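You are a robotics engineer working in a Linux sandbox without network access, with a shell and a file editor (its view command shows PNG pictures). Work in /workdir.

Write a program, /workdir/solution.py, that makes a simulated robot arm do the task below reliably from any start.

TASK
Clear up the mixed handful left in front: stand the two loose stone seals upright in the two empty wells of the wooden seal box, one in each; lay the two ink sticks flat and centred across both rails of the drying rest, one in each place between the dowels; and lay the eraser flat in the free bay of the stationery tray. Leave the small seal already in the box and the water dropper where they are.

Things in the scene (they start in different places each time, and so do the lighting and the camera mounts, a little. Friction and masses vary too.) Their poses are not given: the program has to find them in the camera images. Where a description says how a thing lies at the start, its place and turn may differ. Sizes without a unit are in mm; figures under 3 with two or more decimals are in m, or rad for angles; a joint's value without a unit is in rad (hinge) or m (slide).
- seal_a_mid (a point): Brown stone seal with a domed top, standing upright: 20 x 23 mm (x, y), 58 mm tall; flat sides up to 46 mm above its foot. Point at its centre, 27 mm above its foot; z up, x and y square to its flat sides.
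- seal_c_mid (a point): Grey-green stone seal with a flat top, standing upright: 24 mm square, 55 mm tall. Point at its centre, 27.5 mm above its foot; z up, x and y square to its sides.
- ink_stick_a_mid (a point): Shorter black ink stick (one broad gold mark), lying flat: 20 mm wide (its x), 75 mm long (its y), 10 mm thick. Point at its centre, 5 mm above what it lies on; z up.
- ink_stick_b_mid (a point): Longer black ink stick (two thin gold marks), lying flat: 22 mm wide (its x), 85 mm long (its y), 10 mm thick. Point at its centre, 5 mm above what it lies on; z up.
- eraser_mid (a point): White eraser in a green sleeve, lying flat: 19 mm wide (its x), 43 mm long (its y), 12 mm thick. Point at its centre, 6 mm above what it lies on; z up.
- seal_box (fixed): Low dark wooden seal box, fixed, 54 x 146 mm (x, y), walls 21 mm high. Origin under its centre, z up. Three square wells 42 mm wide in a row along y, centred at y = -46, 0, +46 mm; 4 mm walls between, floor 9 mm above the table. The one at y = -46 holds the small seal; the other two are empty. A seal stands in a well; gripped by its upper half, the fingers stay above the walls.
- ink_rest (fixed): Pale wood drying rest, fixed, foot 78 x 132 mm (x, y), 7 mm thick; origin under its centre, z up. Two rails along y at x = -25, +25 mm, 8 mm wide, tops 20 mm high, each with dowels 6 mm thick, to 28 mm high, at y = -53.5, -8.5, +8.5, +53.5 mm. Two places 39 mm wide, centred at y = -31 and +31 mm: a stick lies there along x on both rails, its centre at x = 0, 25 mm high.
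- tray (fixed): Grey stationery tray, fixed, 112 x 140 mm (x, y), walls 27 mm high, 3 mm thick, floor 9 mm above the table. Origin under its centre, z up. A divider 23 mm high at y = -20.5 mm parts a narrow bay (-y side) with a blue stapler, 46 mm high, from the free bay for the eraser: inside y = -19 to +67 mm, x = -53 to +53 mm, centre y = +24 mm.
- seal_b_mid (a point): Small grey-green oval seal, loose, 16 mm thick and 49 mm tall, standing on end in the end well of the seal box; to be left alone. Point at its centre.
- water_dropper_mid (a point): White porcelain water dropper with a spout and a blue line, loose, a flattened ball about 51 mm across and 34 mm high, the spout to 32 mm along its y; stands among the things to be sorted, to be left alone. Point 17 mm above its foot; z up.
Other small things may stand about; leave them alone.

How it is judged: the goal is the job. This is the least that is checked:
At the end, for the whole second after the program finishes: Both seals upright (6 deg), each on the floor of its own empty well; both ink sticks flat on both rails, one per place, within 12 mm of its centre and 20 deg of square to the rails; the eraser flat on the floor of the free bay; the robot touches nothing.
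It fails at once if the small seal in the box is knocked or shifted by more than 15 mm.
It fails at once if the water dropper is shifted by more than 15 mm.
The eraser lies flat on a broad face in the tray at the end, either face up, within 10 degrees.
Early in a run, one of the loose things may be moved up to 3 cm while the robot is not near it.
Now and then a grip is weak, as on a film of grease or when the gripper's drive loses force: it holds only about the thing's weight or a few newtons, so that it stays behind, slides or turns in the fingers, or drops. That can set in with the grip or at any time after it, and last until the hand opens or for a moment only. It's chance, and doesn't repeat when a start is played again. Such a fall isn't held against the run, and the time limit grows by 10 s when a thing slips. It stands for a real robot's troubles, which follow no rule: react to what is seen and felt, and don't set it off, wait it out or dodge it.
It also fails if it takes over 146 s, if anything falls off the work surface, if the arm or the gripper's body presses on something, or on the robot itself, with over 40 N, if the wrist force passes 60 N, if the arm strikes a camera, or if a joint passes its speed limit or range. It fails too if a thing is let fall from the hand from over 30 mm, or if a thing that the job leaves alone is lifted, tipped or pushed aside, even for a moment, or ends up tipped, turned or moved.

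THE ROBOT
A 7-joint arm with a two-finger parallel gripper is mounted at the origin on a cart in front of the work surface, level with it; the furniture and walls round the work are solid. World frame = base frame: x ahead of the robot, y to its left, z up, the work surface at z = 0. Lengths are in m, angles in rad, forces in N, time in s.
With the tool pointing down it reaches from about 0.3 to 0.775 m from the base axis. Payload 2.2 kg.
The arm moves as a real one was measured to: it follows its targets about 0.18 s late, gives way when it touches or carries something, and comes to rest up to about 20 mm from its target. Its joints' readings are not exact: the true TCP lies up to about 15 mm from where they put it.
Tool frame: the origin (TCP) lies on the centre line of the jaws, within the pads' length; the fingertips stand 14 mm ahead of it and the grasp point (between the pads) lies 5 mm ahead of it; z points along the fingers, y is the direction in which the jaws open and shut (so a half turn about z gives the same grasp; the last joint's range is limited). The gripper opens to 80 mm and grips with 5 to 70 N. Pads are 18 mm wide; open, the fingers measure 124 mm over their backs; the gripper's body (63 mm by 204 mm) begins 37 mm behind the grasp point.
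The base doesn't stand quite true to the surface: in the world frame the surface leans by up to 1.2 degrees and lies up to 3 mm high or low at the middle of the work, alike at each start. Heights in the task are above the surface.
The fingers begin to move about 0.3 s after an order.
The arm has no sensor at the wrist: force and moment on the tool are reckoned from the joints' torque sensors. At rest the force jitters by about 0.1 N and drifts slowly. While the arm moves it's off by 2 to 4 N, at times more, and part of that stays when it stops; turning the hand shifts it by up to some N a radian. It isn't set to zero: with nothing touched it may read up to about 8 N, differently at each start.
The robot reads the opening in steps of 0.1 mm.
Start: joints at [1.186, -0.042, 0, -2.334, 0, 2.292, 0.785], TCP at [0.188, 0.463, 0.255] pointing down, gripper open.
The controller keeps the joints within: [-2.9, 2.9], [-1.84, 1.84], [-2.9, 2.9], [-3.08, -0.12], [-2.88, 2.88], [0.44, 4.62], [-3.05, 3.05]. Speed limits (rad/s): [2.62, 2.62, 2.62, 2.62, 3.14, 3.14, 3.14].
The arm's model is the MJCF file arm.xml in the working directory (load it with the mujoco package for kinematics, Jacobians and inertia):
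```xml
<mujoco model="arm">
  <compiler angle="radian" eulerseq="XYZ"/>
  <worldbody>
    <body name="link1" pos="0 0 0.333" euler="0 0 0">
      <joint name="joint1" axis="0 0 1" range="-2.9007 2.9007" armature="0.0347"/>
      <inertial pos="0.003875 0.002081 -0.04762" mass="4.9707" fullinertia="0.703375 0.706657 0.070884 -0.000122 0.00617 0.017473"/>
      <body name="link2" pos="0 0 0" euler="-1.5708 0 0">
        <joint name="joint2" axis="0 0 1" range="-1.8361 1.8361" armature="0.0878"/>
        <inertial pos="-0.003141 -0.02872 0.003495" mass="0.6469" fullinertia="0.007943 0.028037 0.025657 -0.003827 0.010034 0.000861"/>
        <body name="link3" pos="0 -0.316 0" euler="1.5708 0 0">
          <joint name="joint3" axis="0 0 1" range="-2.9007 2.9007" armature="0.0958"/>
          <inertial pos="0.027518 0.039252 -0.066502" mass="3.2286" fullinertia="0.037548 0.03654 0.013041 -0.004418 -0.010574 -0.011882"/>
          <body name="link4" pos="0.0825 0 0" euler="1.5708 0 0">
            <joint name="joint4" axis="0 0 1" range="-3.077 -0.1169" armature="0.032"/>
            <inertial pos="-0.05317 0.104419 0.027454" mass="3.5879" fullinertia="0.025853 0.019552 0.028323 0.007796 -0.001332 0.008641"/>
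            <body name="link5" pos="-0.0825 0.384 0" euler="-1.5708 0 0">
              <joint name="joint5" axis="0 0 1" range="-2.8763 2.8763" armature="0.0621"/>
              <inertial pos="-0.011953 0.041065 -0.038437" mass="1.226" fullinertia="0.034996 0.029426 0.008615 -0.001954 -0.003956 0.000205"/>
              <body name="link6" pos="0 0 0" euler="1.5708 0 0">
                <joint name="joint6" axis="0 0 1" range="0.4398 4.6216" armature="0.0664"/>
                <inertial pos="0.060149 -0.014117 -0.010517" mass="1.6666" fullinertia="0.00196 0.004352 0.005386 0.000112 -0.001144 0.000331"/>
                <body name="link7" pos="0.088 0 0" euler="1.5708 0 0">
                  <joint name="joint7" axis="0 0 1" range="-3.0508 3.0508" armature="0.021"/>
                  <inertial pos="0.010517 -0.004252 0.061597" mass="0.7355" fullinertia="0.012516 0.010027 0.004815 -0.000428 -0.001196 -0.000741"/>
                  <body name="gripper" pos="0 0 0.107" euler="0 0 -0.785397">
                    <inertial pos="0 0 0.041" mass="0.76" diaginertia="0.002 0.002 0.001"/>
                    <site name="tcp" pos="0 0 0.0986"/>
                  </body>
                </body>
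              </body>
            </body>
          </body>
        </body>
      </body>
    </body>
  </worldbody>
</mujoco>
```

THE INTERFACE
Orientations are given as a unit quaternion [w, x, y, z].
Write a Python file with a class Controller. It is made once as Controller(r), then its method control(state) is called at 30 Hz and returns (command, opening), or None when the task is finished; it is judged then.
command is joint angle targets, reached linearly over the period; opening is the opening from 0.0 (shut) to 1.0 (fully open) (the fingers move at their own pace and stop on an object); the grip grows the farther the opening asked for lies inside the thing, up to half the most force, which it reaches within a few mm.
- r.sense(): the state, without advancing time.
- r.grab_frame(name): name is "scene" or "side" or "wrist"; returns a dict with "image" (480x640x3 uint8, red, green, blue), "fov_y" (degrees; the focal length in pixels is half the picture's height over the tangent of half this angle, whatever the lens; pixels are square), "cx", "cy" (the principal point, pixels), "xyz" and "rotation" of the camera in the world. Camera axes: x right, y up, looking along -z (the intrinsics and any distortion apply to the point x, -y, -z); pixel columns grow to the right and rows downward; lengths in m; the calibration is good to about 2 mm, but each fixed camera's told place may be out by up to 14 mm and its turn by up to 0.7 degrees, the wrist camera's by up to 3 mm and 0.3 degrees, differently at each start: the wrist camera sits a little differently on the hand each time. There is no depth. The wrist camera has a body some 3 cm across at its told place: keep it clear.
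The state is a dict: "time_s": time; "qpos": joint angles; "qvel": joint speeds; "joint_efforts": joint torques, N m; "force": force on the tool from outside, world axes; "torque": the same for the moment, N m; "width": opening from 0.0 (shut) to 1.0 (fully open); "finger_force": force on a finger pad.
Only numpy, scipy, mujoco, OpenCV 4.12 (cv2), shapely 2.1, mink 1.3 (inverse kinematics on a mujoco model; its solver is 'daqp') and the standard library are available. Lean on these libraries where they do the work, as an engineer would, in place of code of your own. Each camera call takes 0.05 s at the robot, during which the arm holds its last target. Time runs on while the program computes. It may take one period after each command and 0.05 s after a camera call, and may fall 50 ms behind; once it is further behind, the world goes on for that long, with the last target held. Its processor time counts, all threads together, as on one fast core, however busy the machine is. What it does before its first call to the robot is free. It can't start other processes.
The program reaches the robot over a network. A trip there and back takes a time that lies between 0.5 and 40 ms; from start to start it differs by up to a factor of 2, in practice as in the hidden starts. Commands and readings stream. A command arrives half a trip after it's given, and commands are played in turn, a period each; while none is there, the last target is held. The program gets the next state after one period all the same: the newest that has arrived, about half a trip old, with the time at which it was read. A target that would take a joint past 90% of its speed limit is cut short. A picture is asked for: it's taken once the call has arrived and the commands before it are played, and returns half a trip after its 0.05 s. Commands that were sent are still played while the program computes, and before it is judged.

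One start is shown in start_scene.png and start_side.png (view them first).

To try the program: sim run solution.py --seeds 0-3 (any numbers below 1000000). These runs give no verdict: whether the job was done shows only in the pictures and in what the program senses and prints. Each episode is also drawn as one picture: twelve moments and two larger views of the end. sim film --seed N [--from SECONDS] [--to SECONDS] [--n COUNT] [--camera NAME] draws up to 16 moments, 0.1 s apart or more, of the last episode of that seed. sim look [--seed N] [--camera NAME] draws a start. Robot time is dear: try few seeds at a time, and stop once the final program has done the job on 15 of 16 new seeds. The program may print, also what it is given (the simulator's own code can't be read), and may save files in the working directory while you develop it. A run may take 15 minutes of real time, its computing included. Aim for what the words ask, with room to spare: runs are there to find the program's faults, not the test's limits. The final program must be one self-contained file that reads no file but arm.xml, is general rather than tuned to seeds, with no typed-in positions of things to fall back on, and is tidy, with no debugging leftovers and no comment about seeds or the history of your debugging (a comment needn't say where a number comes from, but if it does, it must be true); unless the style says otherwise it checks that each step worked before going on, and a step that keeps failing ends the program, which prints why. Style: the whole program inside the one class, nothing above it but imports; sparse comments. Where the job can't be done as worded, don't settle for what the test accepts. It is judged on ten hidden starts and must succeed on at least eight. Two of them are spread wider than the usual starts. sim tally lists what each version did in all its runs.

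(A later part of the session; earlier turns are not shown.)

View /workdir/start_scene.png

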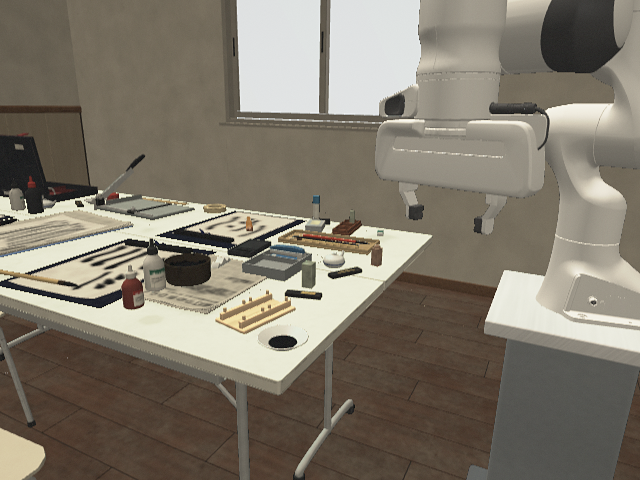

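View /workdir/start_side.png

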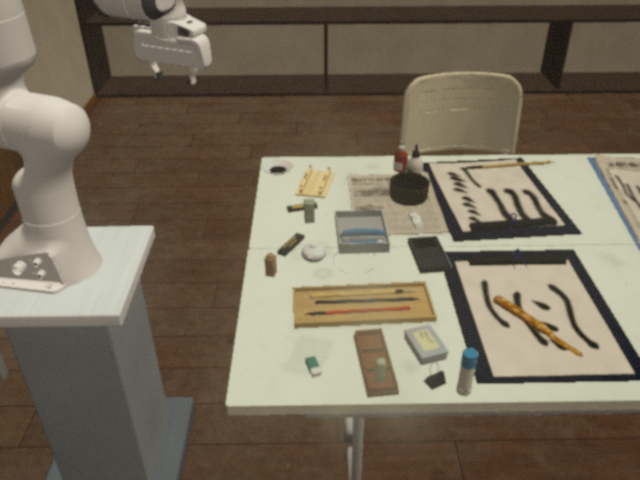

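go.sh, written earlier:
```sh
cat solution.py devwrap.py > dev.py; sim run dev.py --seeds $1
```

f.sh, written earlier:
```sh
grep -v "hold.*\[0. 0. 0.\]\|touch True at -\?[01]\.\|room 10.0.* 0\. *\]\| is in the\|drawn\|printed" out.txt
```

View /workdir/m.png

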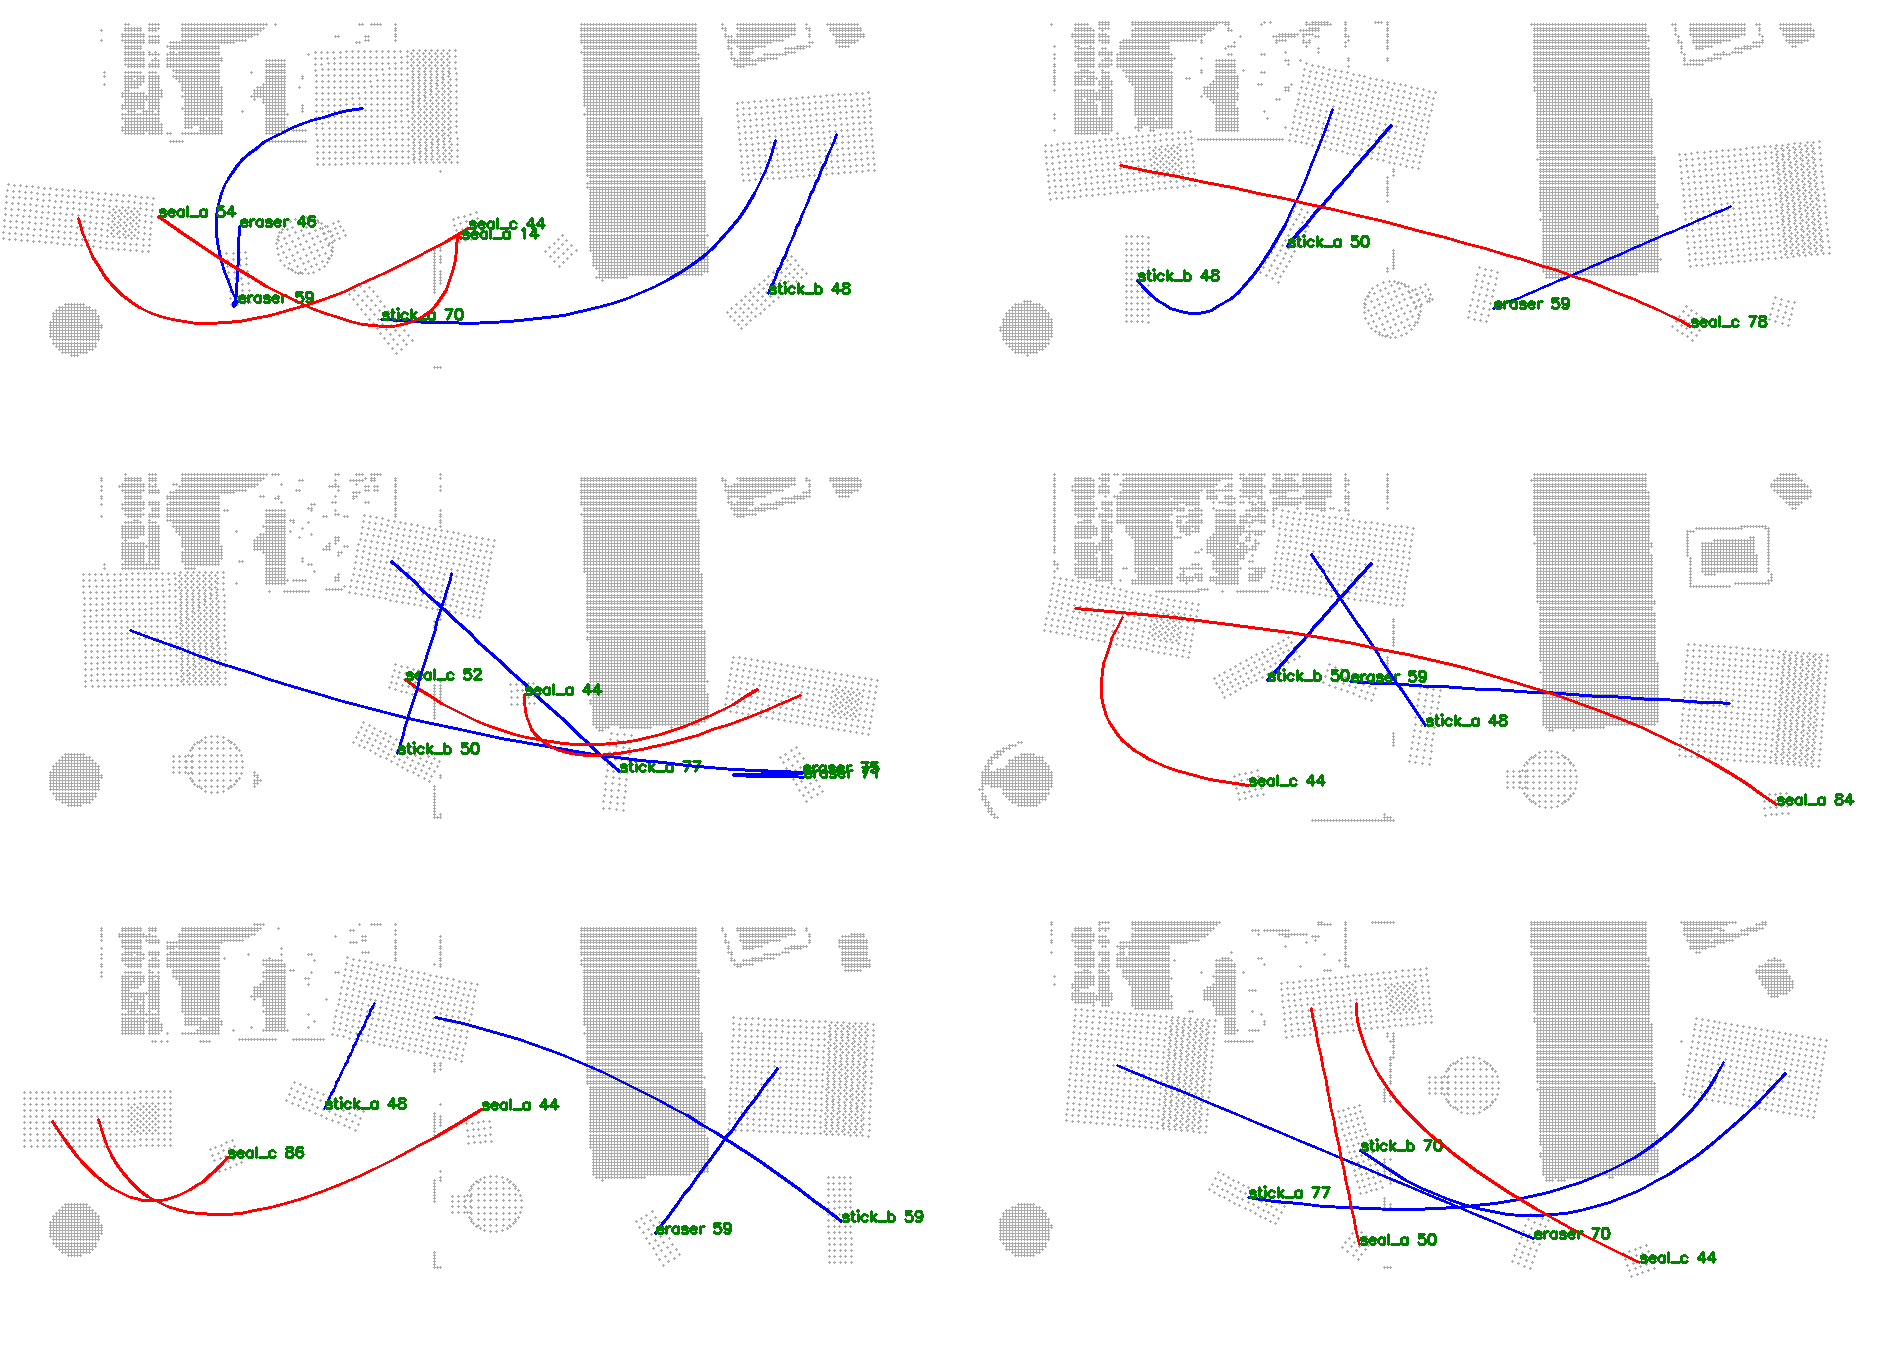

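```bash
cd /workdir && wc solution.py && sed -n 1,420p solution.py
```

```bash
cd /workdir && sed -n 420,800p solution.py
```

```bash
cd /workdir && sed -n 800,1250p solution.py
```

```bash
cd /workdir && cat go.sh f.sh devwrap.py exp2.py ed.py; sim tally
```

```text
 1159  7541 63670 solution.py
import itertools
from collections import deque
from types import SimpleNamespace

import cv2
import mink
import mujoco
import numpy as np
import shapely
from scipy.interpolate import CubicSpline
from scipy.spatial import cKDTree
from scipy.spatial.transform import Rotation


class Controller:
    """Sorts the seals, ink sticks and eraser, guided by the wrist camera.

    A hand pose is (x, y, z, yaw, pitch about the jaw axis); a thing's pose is its centre p and rotation R.
    """

    class Retry(Exception):
        pass

    class GiveUp(Exception):
        pass

    DT = 1 / 30
    TIME_LIMIT = 146
    TRIES = 6
    HOVER = .115

    # Measured on this arm: joint zero errors, lean of the base, and its impedance loop.
    ZERO = np.array([0, 9.8, 7.5, 3.6, 21.6, -17.0, -22.0]) / 1000
    LEAN = Rotation.from_rotvec([-.0134, -.0034, 0]).as_matrix()
    KQ, KX = np.diag([40., 30, 50, 25, 35, 25, 10]), np.diag([400., 400, 400, 15, 15, 15])
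    DQ, DX = np.diag([4., 6, 5, 5, 3, 2, 1]), np.diag([37., 37, 37, 2, 2, 2])
    FRICTION = np.array([.82, 1.17, .74, 1.04, .84, .60, .50])
    BIAS = np.array([-.52, -.16, -.13, .13, -.05, -.135, -.01])
    LOAD, LOAD_MOMENT = 2.95, np.array([-.107, -.052, -.081])
    LIMITS = np.array([[-2.9, -1.84, -2.9, -3.08, -2.88, .44, -3.05], [2.9, 1.84, 2.9, -.12, 2.88, 4.62, 3.05]])
    SPEED, ACCELERATION = np.array([1.1, 1.1, 1.1, 1.1, 1.5, 1.5, 2]), np.array([3, 3, 3, 3, 5, 5, 8])

    TIP = .014
    # Visible edges of a finger pad in the tool frame, y counted from the pad's face.
    PAD_EDGES = np.array([[(8.6, 2, 11.5), (8.6, 8.5, 11.5)], [(8.6, 9.6, 11.5), (9.5, 9, -3.3)],
                          [(9.5, 2, -3.3), (9.5, 8, -3.3)], [(9.5, 8.2, -3.3), (-7.3, 8.3, -3.1)]]) / 1000

    FIXTURES = ("box", "rest", "tray")
    GOAL = {"stick_b": "rest", "stick_a": "rest", "eraser": "tray", "seal_c": "box", "seal_a": "box"}
    # Of the eraser only the sleeve is tracked, of the rest its foot, of the brown seal the part below the dome.
    SIZE = {name: np.array(mm) / 1000 for name, mm in {
        "seal_a": (20, 20, 44.5), "seal_c": (24, 24, 55), "stick_a": (20, 75, 10), "stick_b": (22, 85, 10),
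        "eraser": (19, 27, 12), "box": (54, 146, 21), "rest": (78, 132, 7), "tray": (112, 140, 27),
        "dropper": (56, 56, 34)}.items()}
    # The small seal, the stapler and the spout: y of the centre, size in x and y, and height.
    FITTINGS = {"box": [(-.046, .024, .024, .058)], "tray": [(-.044, .106, .036, .046)], "dropper": [(.032, .016, .018, .034)]}
    # Where things go: x, y and height of the support, in the fixture's frame.
    PLACES = {"box": np.array([[0, 0, .009], [0, .046, .009]]),
              "rest": np.array([[0, -.031, .02], [0, .031, .02]]),
              "tray": np.array([[0, .024, .009]])}
    # Ranges of brightness, log(red/green) and log(green/blue), relative to the table.
    COLOUR = {"seal_a": ((.10, .13, .02), (.70, .41, .38)),
              "seal_c": ((.12, -.13, .02), (.72, .11, .32)),
              "lit_brown": ((.40, .12, .02), (.69, .36, .33)),
              "ink": ((0, -.15, -.30), (.45, .15, .10)),
              "gold": ((.40, .05, .30), (1.0, .35, 1.0)),
              "marks": ((0, -.10, -.10), (.74, .30, 1.0)),
              "eraser": ((.10, -.90, -.17), (.70, -.15, .30)),
              "box": ((0, .25, .10), (.46, .70, .60)),
              "rest": ((.62, .04, .15), (1.2, .30, .45)),
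              "tray": ((0, -.12, -.22), (.87, .20, .22)),
              "stapler": ((.08, -1.2, -1.0), (.75, -.22, -.22)),
              "table": ((.70, -.11, -.14), (2.0, .11, .14))}
    WORKSPACE = np.array([[.33, -.48], [.75, .50]])
    LYING = Rotation.from_euler("x", -np.pi / 2).as_matrix()

    def __init__(self, r):
        cv2.setNumThreads(1)
        self.r = r
        self.model = mujoco.MjModel.from_xml_path("arm.xml")
        self.data = mujoco.MjData(self.model)
        self.config = mink.Configuration(self.model)
        self.reach_task = mink.FrameTask("tcp", "site", position_cost=1, orientation_cost=.3)
        self.posture_task = mink.PostureTask(self.model, cost=np.array([2, 2, 4, 2, 1.5, 1.5, 1]) / 1000)
        self.shapes = {name: self.shape(name) for name in self.SIZE}
        self.mount = np.zeros(3)
        self.things, self.feet = {}, {}
        self.clutter = np.zeros((0, 3))
        self.held = self.top_pattern = None
        self.opening = 1.
        self.delay = 3.7
        self.integral = np.zeros(7)
        self.forces = deque(maxlen=4)
        self.steps = self.run()

    def control(self, state):
        self.state = state
        self.forces.append(state["force"])
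        command = next(self.steps, None)
        return None if command is None else (command, self.opening)

    def say(self, text):
        print(f"{self.state['time_s']:6.1f} s  {text}")

    # ---------------------------------------------------------------- the job

    def run(self):
        self.q = np.array(self.state["qpos"])
        self.sent = deque([self.q] * 8, maxlen=8)
        p, R = self.fk(self.q)
        self.pose = np.r_[p, self.heading(R), 0]
        try:
            yield from self.survey()
            tries = dict.fromkeys(self.GOAL, 0)
            while todo := [name for name in self.GOAL if self.place_of(name) is None]:
                name = self.choose(todo)
                tries[name] += 1
                if tries[name] > self.TRIES:
                    raise self.GiveUp(f"{name} isn't in place after {self.TRIES} tries")
                try:
                    yield from self.transfer(name)
                except self.Retry as why:
                    self.say(f"{name}: {why}")
                    yield from self.recover(name)
                if all(self.place_of(name) is not None for name in self.GOAL):
                    yield from self.inspect()
            self.say("done: everything seen in its place")
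        except (self.GiveUp, self.Retry) as why:
            self.say(f"stopped: {why}")

    def survey(self):
        views = yield from self.scan()
        self.calibrate_mount(views)
        for name in (*self.FIXTURES, *self.GOAL):
            found = self.search(views, name, *self.WORKSPACE)
            if found is None:
                found = self.search((yield from self.scan(close=True)), name, *self.WORKSPACE)
            if found is None:
                raise self.GiveUp(f"can't find {name}")
            self.note(name, found)
        self.orient_box(views)
        self.find_dropper(views, *self.WORKSPACE)
        spots = [self.things[name].p[:2] for name in (*self.GOAL, "dropper")]
        self.front = np.min(spots, 0), np.max(spots, 0)
        self.find_table(views)
        self.map_clutter(views)

    def scan(self, close=False):
        views = []
        for stop in [(.54, y, .25) for y in (-.3, -.1, .1, .3)] if close else [(.575, y, .33) for y in (.3, .03, -.26)]:
            yield from self.travel([*stop, 0, 0])
            views.append((yield from self.look()))
        return views

    def choose(self, todo):
        """First whatever fell on a fixture. Then flat things, unless a loose seal is in the way: boxed seals could be."""
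        for name in todo:
            if any(self.is_over(self.things[name].p, fixture, .02 * self.things[name].disturbed) for fixture in self.FIXTURES):
                return name
        seals = [name for name in todo if name.startswith("seal")]
        score = {name: self.plan_grasp(name, self.obstacles(name)).score for name in todo}
        for name in sorted(set(todo) - set(seals), key=lambda name: (-score[name], name)):
            if score[name] > .005 or self.plan_grasp(name, self.obstacles(name, *seals)).score < score[name] + .002:
                return name
        return max(seals, key=score.get)

    def transfer(self, name):
        self.open_to(.08)
        yaw = self.plan_grasp(name, self.obstacles(name)).pose[3]
        yield from self.travel([*self.things[name].p[:2], self.HOVER, yaw, 0])
        yield from self.find(name)
        if self.place_of(name) is not None:
            return
        if name == "seal_c" and self.is_lying(name) and self.things[name].disturbed:
            yield from self.tell_ends(name)
        grasp = yield from self.approach(name)
        yield from self.grip(name, grasp)
        yield from self.set_aside(name) if grasp.awkward else self.deliver(name)
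        yield from self.find(name)
        self.say(f"{name} is {'not yet ' if self.place_of(name) is None else ''}in the {self.GOAL[name]}")

    def approach(self, name):
        grasp = self.plan_grasp(name, self.obstacles(name))
        self.check_room(name, grasp)
        self.open_to(grasp.opening)
        thing, above = self.things[name], grasp.pose.copy()
        above[2] = thing.p[2] + self.extent(name)[2] / 2 + self.TIP + (.03 if name == "seal_a" else .02)
        yield from self.travel(above)
        v = yield from self.look()
        tilt = .05 * self.is_askew(thing.R)
        fit = self.refine([thing.view, v], name, thing.p, thing.R, [.003, .003, .003, tilt, tilt, .1], (6, 4, 3, 2))
        if self.quality(v, name, fit) < .3:
            raise self.Retry("not where it was seen")
        fit.view = v
        self.note(name, fit)
        if name == "seal_c" and self.top_pattern is None:
            self.top_pattern = self.end_pattern(v, name, 1)
        grasp = self.plan_grasp(name, self.obstacles(name), near=self.pose)
        self.check_room(name, grasp)
        if abs(grasp.opening - self.state["width"] * .08) > .003:
            self.open_to(grasp.opening)
            yield from self.await_fingers()
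        if np.abs(grasp.pose - self.pose)[[0, 1, 3, 4]] @ [1, 1, .04, .04] > .003:
            yield from self.travel([*grasp.pose[:2], self.pose[2], *grasp.pose[3:]])
        return grasp

    def check_room(self, name, grasp):
        cloud = self.obstacles(name)
        delicate = ((np.linalg.norm(cloud[:, :2] - self.things["dropper"].p[:2], axis=1) < .043)
                    | (np.linalg.norm(cloud[:, :2] - self.small_seal(), axis=1) < .018))
        if grasp.room < -.006 or self.room(grasp.pose, grasp.opening, cloud[delicate]) < -.001:
            raise self.Retry("no room for the hand")

    def grip(self, name, grasp):
        yield from self.move(grasp.pose, speed=.04, guard=True)
        if self.fk(self.state["qpos"])[0][2] > grasp.pose[2] + (.008 if self.is_lying(name) else .004):
            raise self.Retry("the fingers ran into something")
        self.opening = 0.
        yield from self.await_fingers()
        width = self.state["width"] * .08
        if abs(width - self.SIZE[name][0]) > .005:
            raise self.Retry(f"the fingers closed to {width * 1000:.1f} mm, which isn't its width")
        p, R = self.fk(self.state["qpos"])
        thing = self.things[name]
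        axes = R.T @ thing.R
        across = axes[:, np.abs(axes[1]).argmax()]
        squared = Rotation.align_vectors([0, np.sign(across[1]), 0], across)[0].as_matrix() @ axes
        self.held = SimpleNamespace(name=name, p=R.T @ (thing.p - p) * [1, 0, 1], R=squared)

    def deliver(self, name):
        fixture = self.GOAL[name]
        taken = [self.place_of(other) for other in self.GOAL if self.GOAL[other] == fixture and other != name]
        index = next(i for i in range(len(self.PLACES[fixture])) if i not in taken)
        pose = self.plan_release(name, index)
        yield from self.travel(pose + [0, 0, .03, 0, 0])
        v = yield from self.look()
        self.check_hold(v)
        self.track(v, fixture)
        pose = self.plan_release(name, index, near=self.pose)
        if abs(pose[4]) > .3:
            raise self.Retry("it has turned too far in the fingers")
        yield from self.put_down(pose, .014 if name == "eraser" else .009)

    def set_aside(self, name):
        """Puts the held thing on a clear spot of the table, the right way up if the hand can lean that far."""
        yield from self.travel(self.plan_aside(name) + [0, 0, .03, 0, 0])
        spot = (self.pose[:3] + self.hand_rotation(self.pose) @ self.held.p)[:2]
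        self.check_hold((yield from self.look()))
        yield from self.put_down(self.rest_pose(np.r_[spot, self.floor(spot)], self.pose[3], self.aside_pitch(name)), .025)

    def put_down(self, pose, leeway):
        yield from self.move(pose + [0, 0, .012 if self.held.name.startswith("seal") else .008, 0, 0], speed=.05, guard=True)
        touched = yield from self.feel_down(pose[2] - .007)
        height = self.fk(self.state["qpos"])[0][2] - pose[2]
        if height > leeway:
            raise self.Retry(f"it touched {height * 1000:.0f} mm too high")
        if not touched:
            self.say("no contact felt at the support's height")
        self.follow_held()
        self.things[self.held.name].disturbed = abs(height) > .004 or abs(pose[4] - self.upright_pitch()) % (np.pi / 2) > .1
        self.held = None
        self.open_to(self.state["width"] * .08 + .013)
        yield from self.await_fingers()
        yield from self.withdraw()

    def withdraw(self):
        yield from self.move([*self.pose[:2], max(self.pose[2], self.HOVER), *self.pose[3:]])
        self.open_to(.08)
        yield from self.move([*self.pose[:4], 0])
        yield from self.wait(.3)

    def recover(self, name):
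        if self.held is not None:
            try:
                yield from self.set_aside(name)
            except self.Retry as why:
                if self.held is not None:
                    raise self.GiveUp(f"can't put {name} down: {why}")
        yield from self.wait(.2)
        if self.opening == 0 and self.state["width"] > .06:
            self.open_to(self.state["width"] * .08 + .013)
            yield from self.await_fingers()
        yield from self.withdraw()
        yield from self.await_fingers()
        self.things[name].disturbed = True
        yield from self.find(name)

    def inspect(self):
        """A last look at each fixture, in case later work has upset something."""
        for fixture in sorted(self.FIXTURES, key=lambda f: abs(self.things[f].p[1] - self.pose[1])):
            if self.state["time_s"] > self.TIME_LIMIT - 12:
                return
            yield from self.travel([*self.things[fixture].p[:2], .14, 0, 0])
            v = yield from self.look()
            for name, thing in [(name, self.things[name]) for name in self.GOAL if self.GOAL[name] == fixture]:
                if self.match(v, name, thing.p, thing.R) < .3 and not self.track(v, name):
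                    yield from self.find(name)

    def place_of(self, name):
        """Index of the place that the thing properly occupies, or None."""
        thing, fixture = self.things[name], self.things[self.GOAL[name]]
        if not thing.seen or thing.R[2, 2] < np.cos(np.radians(6)):
            return None
        foot = fixture.R.T @ (thing.p - fixture.p) + [0, 0, (self.SIZE[self.GOAL[name]][2] - self.SIZE[name][2]) / 2]
        if self.GOAL[name] == "rest" and abs(thing.R[:, 1] @ fixture.R[:, 0]) < np.cos(np.radians(13)):
            return None
        slack = {"box": (.013, .013, .008), "rest": (.007, .008, .006), "tray": (.046, .036, .007)}[self.GOAL[name]]
        inside = np.all(np.abs(foot - self.PLACES[self.GOAL[name]]) < slack, axis=1)
        return int(inside.argmax()) if inside.any() else None

    # ---------------------------------------------------------------- planning

    def is_lying(self, name):
        return name.startswith("seal") and self.things[name].R[2, 2] < .93

    @staticmethod
    def is_askew(R):
        return np.abs(R[2]).max() < .998

    def is_over(self, p, name, margin=0.):
        thing = self.things[name]
        return np.all(np.abs((p - thing.p) @ self.turn(self.heading(thing.R)))[..., :2] < self.SIZE[name][:2] / 2 + margin, axis=-1)

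    def small_seal(self):
        box = self.things["box"]
        return box.p[:2] + self.FITTINGS["box"][0][0] * box.R[:2, 1]

    def extent(self, name):
        return np.abs(self.things[name].R) @ self.SIZE[name]

    def grips(self, name):
        """Ways to take the thing: yaw, pitch, shift along the tool's x, fingertips over its underside, cost in mm of room."""
        R = self.things[name].R
        if self.is_lying(name):
            # Leaning over the seal's top, it can be stood up by leaning the other way; if not, it's only moved.
            yaw = self.heading(R[:, 2:])
            ways = [(yaw, pitch, .01, cost) for pitch, cost in ((.7, 0), (.55, .5), (.85, 1))]
            ways += [(yaw + np.pi, pitch, -.01, cost) for pitch, cost in ((-.85, 1), (-.7, 2))]
            ways += [(yaw + flip, 0, shift, 8 + 100 * abs(shift)) for flip in (0, np.pi) for shift in (0, -.008, .008, -.016, .016)]
            return [(yaw, pitch, shift, tips, cost + 400 * (tips - .003)) for yaw, pitch, shift, cost in ways
                    for tips in (.003, .007, .011)]
        if name.startswith("seal"):
            return [(self.heading(R) + k * np.pi / 2, 0, 0, .029, 0) for k in range(4)]
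        shifts = (0, .005, .01, .02, .028) if name.startswith("stick") else (0, .004, .008)
        return [(self.heading(R) + k * np.pi / 2, pitch, shift, .002,
                 150 * abs(shift) + (6 + 2 * abs(pitch) if pitch or abs(shift) > .01 else 0))
                for k in (1, 3) for shift in {*shifts, *np.negative(shifts)} for pitch in (0, -.4, .4, -.7, .7)]

    def plan_grasp(self, name, cloud, near=None):
        thing, width, options, best = self.things[name], self.SIZE[name][0], [], None
        cloud = cloud[np.linalg.norm(cloud[:, :2] - thing.p[:2], axis=1) < .2]
        foot = thing.p[2] - self.SIZE[name][0 if self.is_lying(name) else 2] / 2
        for yaw, pitch, shift, tips, cost in self.grips(name):
            pose = np.r_[thing.p[:2] + (shift + .005 * np.sin(pitch)) * self.turn(yaw)[:2, 0],
                         foot + tips + self.TIP * np.cos(pitch) + .009 * abs(np.sin(pitch)), self.wrap(yaw, thing.p), pitch]
            if near is None:
                cost += .7 * abs(pose[3] - np.arctan2(pose[1], pose[0])) + .3 * abs(pose[3] - self.pose[3])
                cost += 3 * self.inward_lean(pose)
            else:
                cost += 20 * (abs(pose[3] - near[3]) + abs(pitch - near[4]))
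            options.append((cost / 1000, pose, bool(pitch) or abs(shift) > .01 or self.is_lying(name)))
        for (cost, pose, awkward), gap in itertools.product(sorted(options, key=lambda o: o[0]), (.010, .007, .005, .003)):
            if best is not None and gap - cost <= best.score:
                continue
            room = min(self.room(pose, width + 2 * gap, cloud), gap)
            score = room - cost + 2 * min(room - .002, 0)
            if (best is None or score > best.score) and self.reachable(pose):
                best = SimpleNamespace(pose=pose, opening=width + 2 * gap, room=room, score=score, awkward=awkward)
        if best is None:
            raise self.GiveUp(f"{name} is out of reach")
        return best

    def plan_release(self, name, index, near=None):
        kind = self.GOAL[name]
        fixture = self.things[kind]
        spot = fixture.p + fixture.R @ self.PLACES[kind][index] - [0, 0, self.SIZE[kind][2] / 2]
        cloud = self.obstacles(name, kind)
        options = []
        for quarter in {"box": (1, 3), "rest": (0, 2), "tray": (0, 1, 2, 3)}[kind]:
            yaw = self.wrap(self.heading(fixture.R) + quarter * np.pi / 2, spot)
            pose = self.rest_pose(spot, yaw, self.upright_pitch())
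            if near is None:
                score = min(self.room(pose, .04, cloud), .008) - .001 * abs(yaw) - .0003 * abs(yaw - self.pose[3])
            else:
                score = -abs(yaw - near[3])
            options.append((score + self.reachable(pose), pose))
        return max(options, key=lambda o: o[0])[1]

    def plan_route(self, pose):
        """Height and sideways bend of the way. A load goes low, over bare table, and wide of what must stay put."""
        name = self.held and self.held.name
        cloud, u = self.obstacles(name), np.linspace(0, 1, 40)[:, None]
        leaning = max(abs(pose[4]), abs(self.pose[4])) > .3
        parts = [(.2 if leaning else .07, self.TIP + .015), (.12, -.032 + .015)]
        bends, radius = [np.zeros(2)], 0
        if self.held:
            points = self.held.p + self.shapes[name] @ self.held.R.T
            ends = np.vstack([points @ self.hand_rotation(end).T for end in (pose, self.pose, np.zeros(5))])
            radius = np.linalg.norm(ends[:, :2], axis=1).max() + (.017 if name == "eraser" else .007)
            parts.append((radius, .02 - ends[:, 2].min()))
            bends += [np.array(bend) for bend in itertools.product((-.14, -.1, -.06, -.03, 0, .03), (-.07, 0, .07))]
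        delicate = [self.things["dropper"].p[:2], self.small_seal()] if self.held else []
        inland, routes = self.held and self.table.buffer(-.04), []
        for bend in bends:
            way = self.pose[:2] + (pose[:2] - self.pose[:2]) * u + bend * 4 * u * (1 - u)
            if bend.any() and (way[:, 0].max() > way[[0, -1], 0].max() + .01
                               or not shapely.contains_xy(inland, *way[8:-8].T).all()):
                continue
            aside = cKDTree(way).query(cloud[:, :2], distance_upper_bound=.2)[0]
            safe = max(cloud[aside < reach, 2].max(initial=.02) + hang for reach, hang in parts)
            risk = sum(np.mean(np.clip(1 - np.linalg.norm(way - p, axis=1) / (radius + .07), 0, 1)) for p in delicate)
            covered = np.sum(aside < radius) / 1000
            routes.append((safe + .4 * risk + .02 * covered + .1 * np.linalg.norm(bend), safe, bend))
        return min(routes, key=lambda route: route[0])[1:]

    def plan_aside(self, name):
        cloud, pitch, options = self.obstacles(name), self.aside_pitch(name), []
        spots = self.grid(*self.front, .015).reshape(-1, 2)
        free = np.minimum(cKDTree(cloud[:, :2]).query(spots)[0], shapely.distance(shapely.points(spots), self.table.exterior))
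        merit = np.minimum(free, .075) - .04 * np.linalg.norm(spots - self.pose[:2], axis=1) + .05 * spots[:, 0]
```

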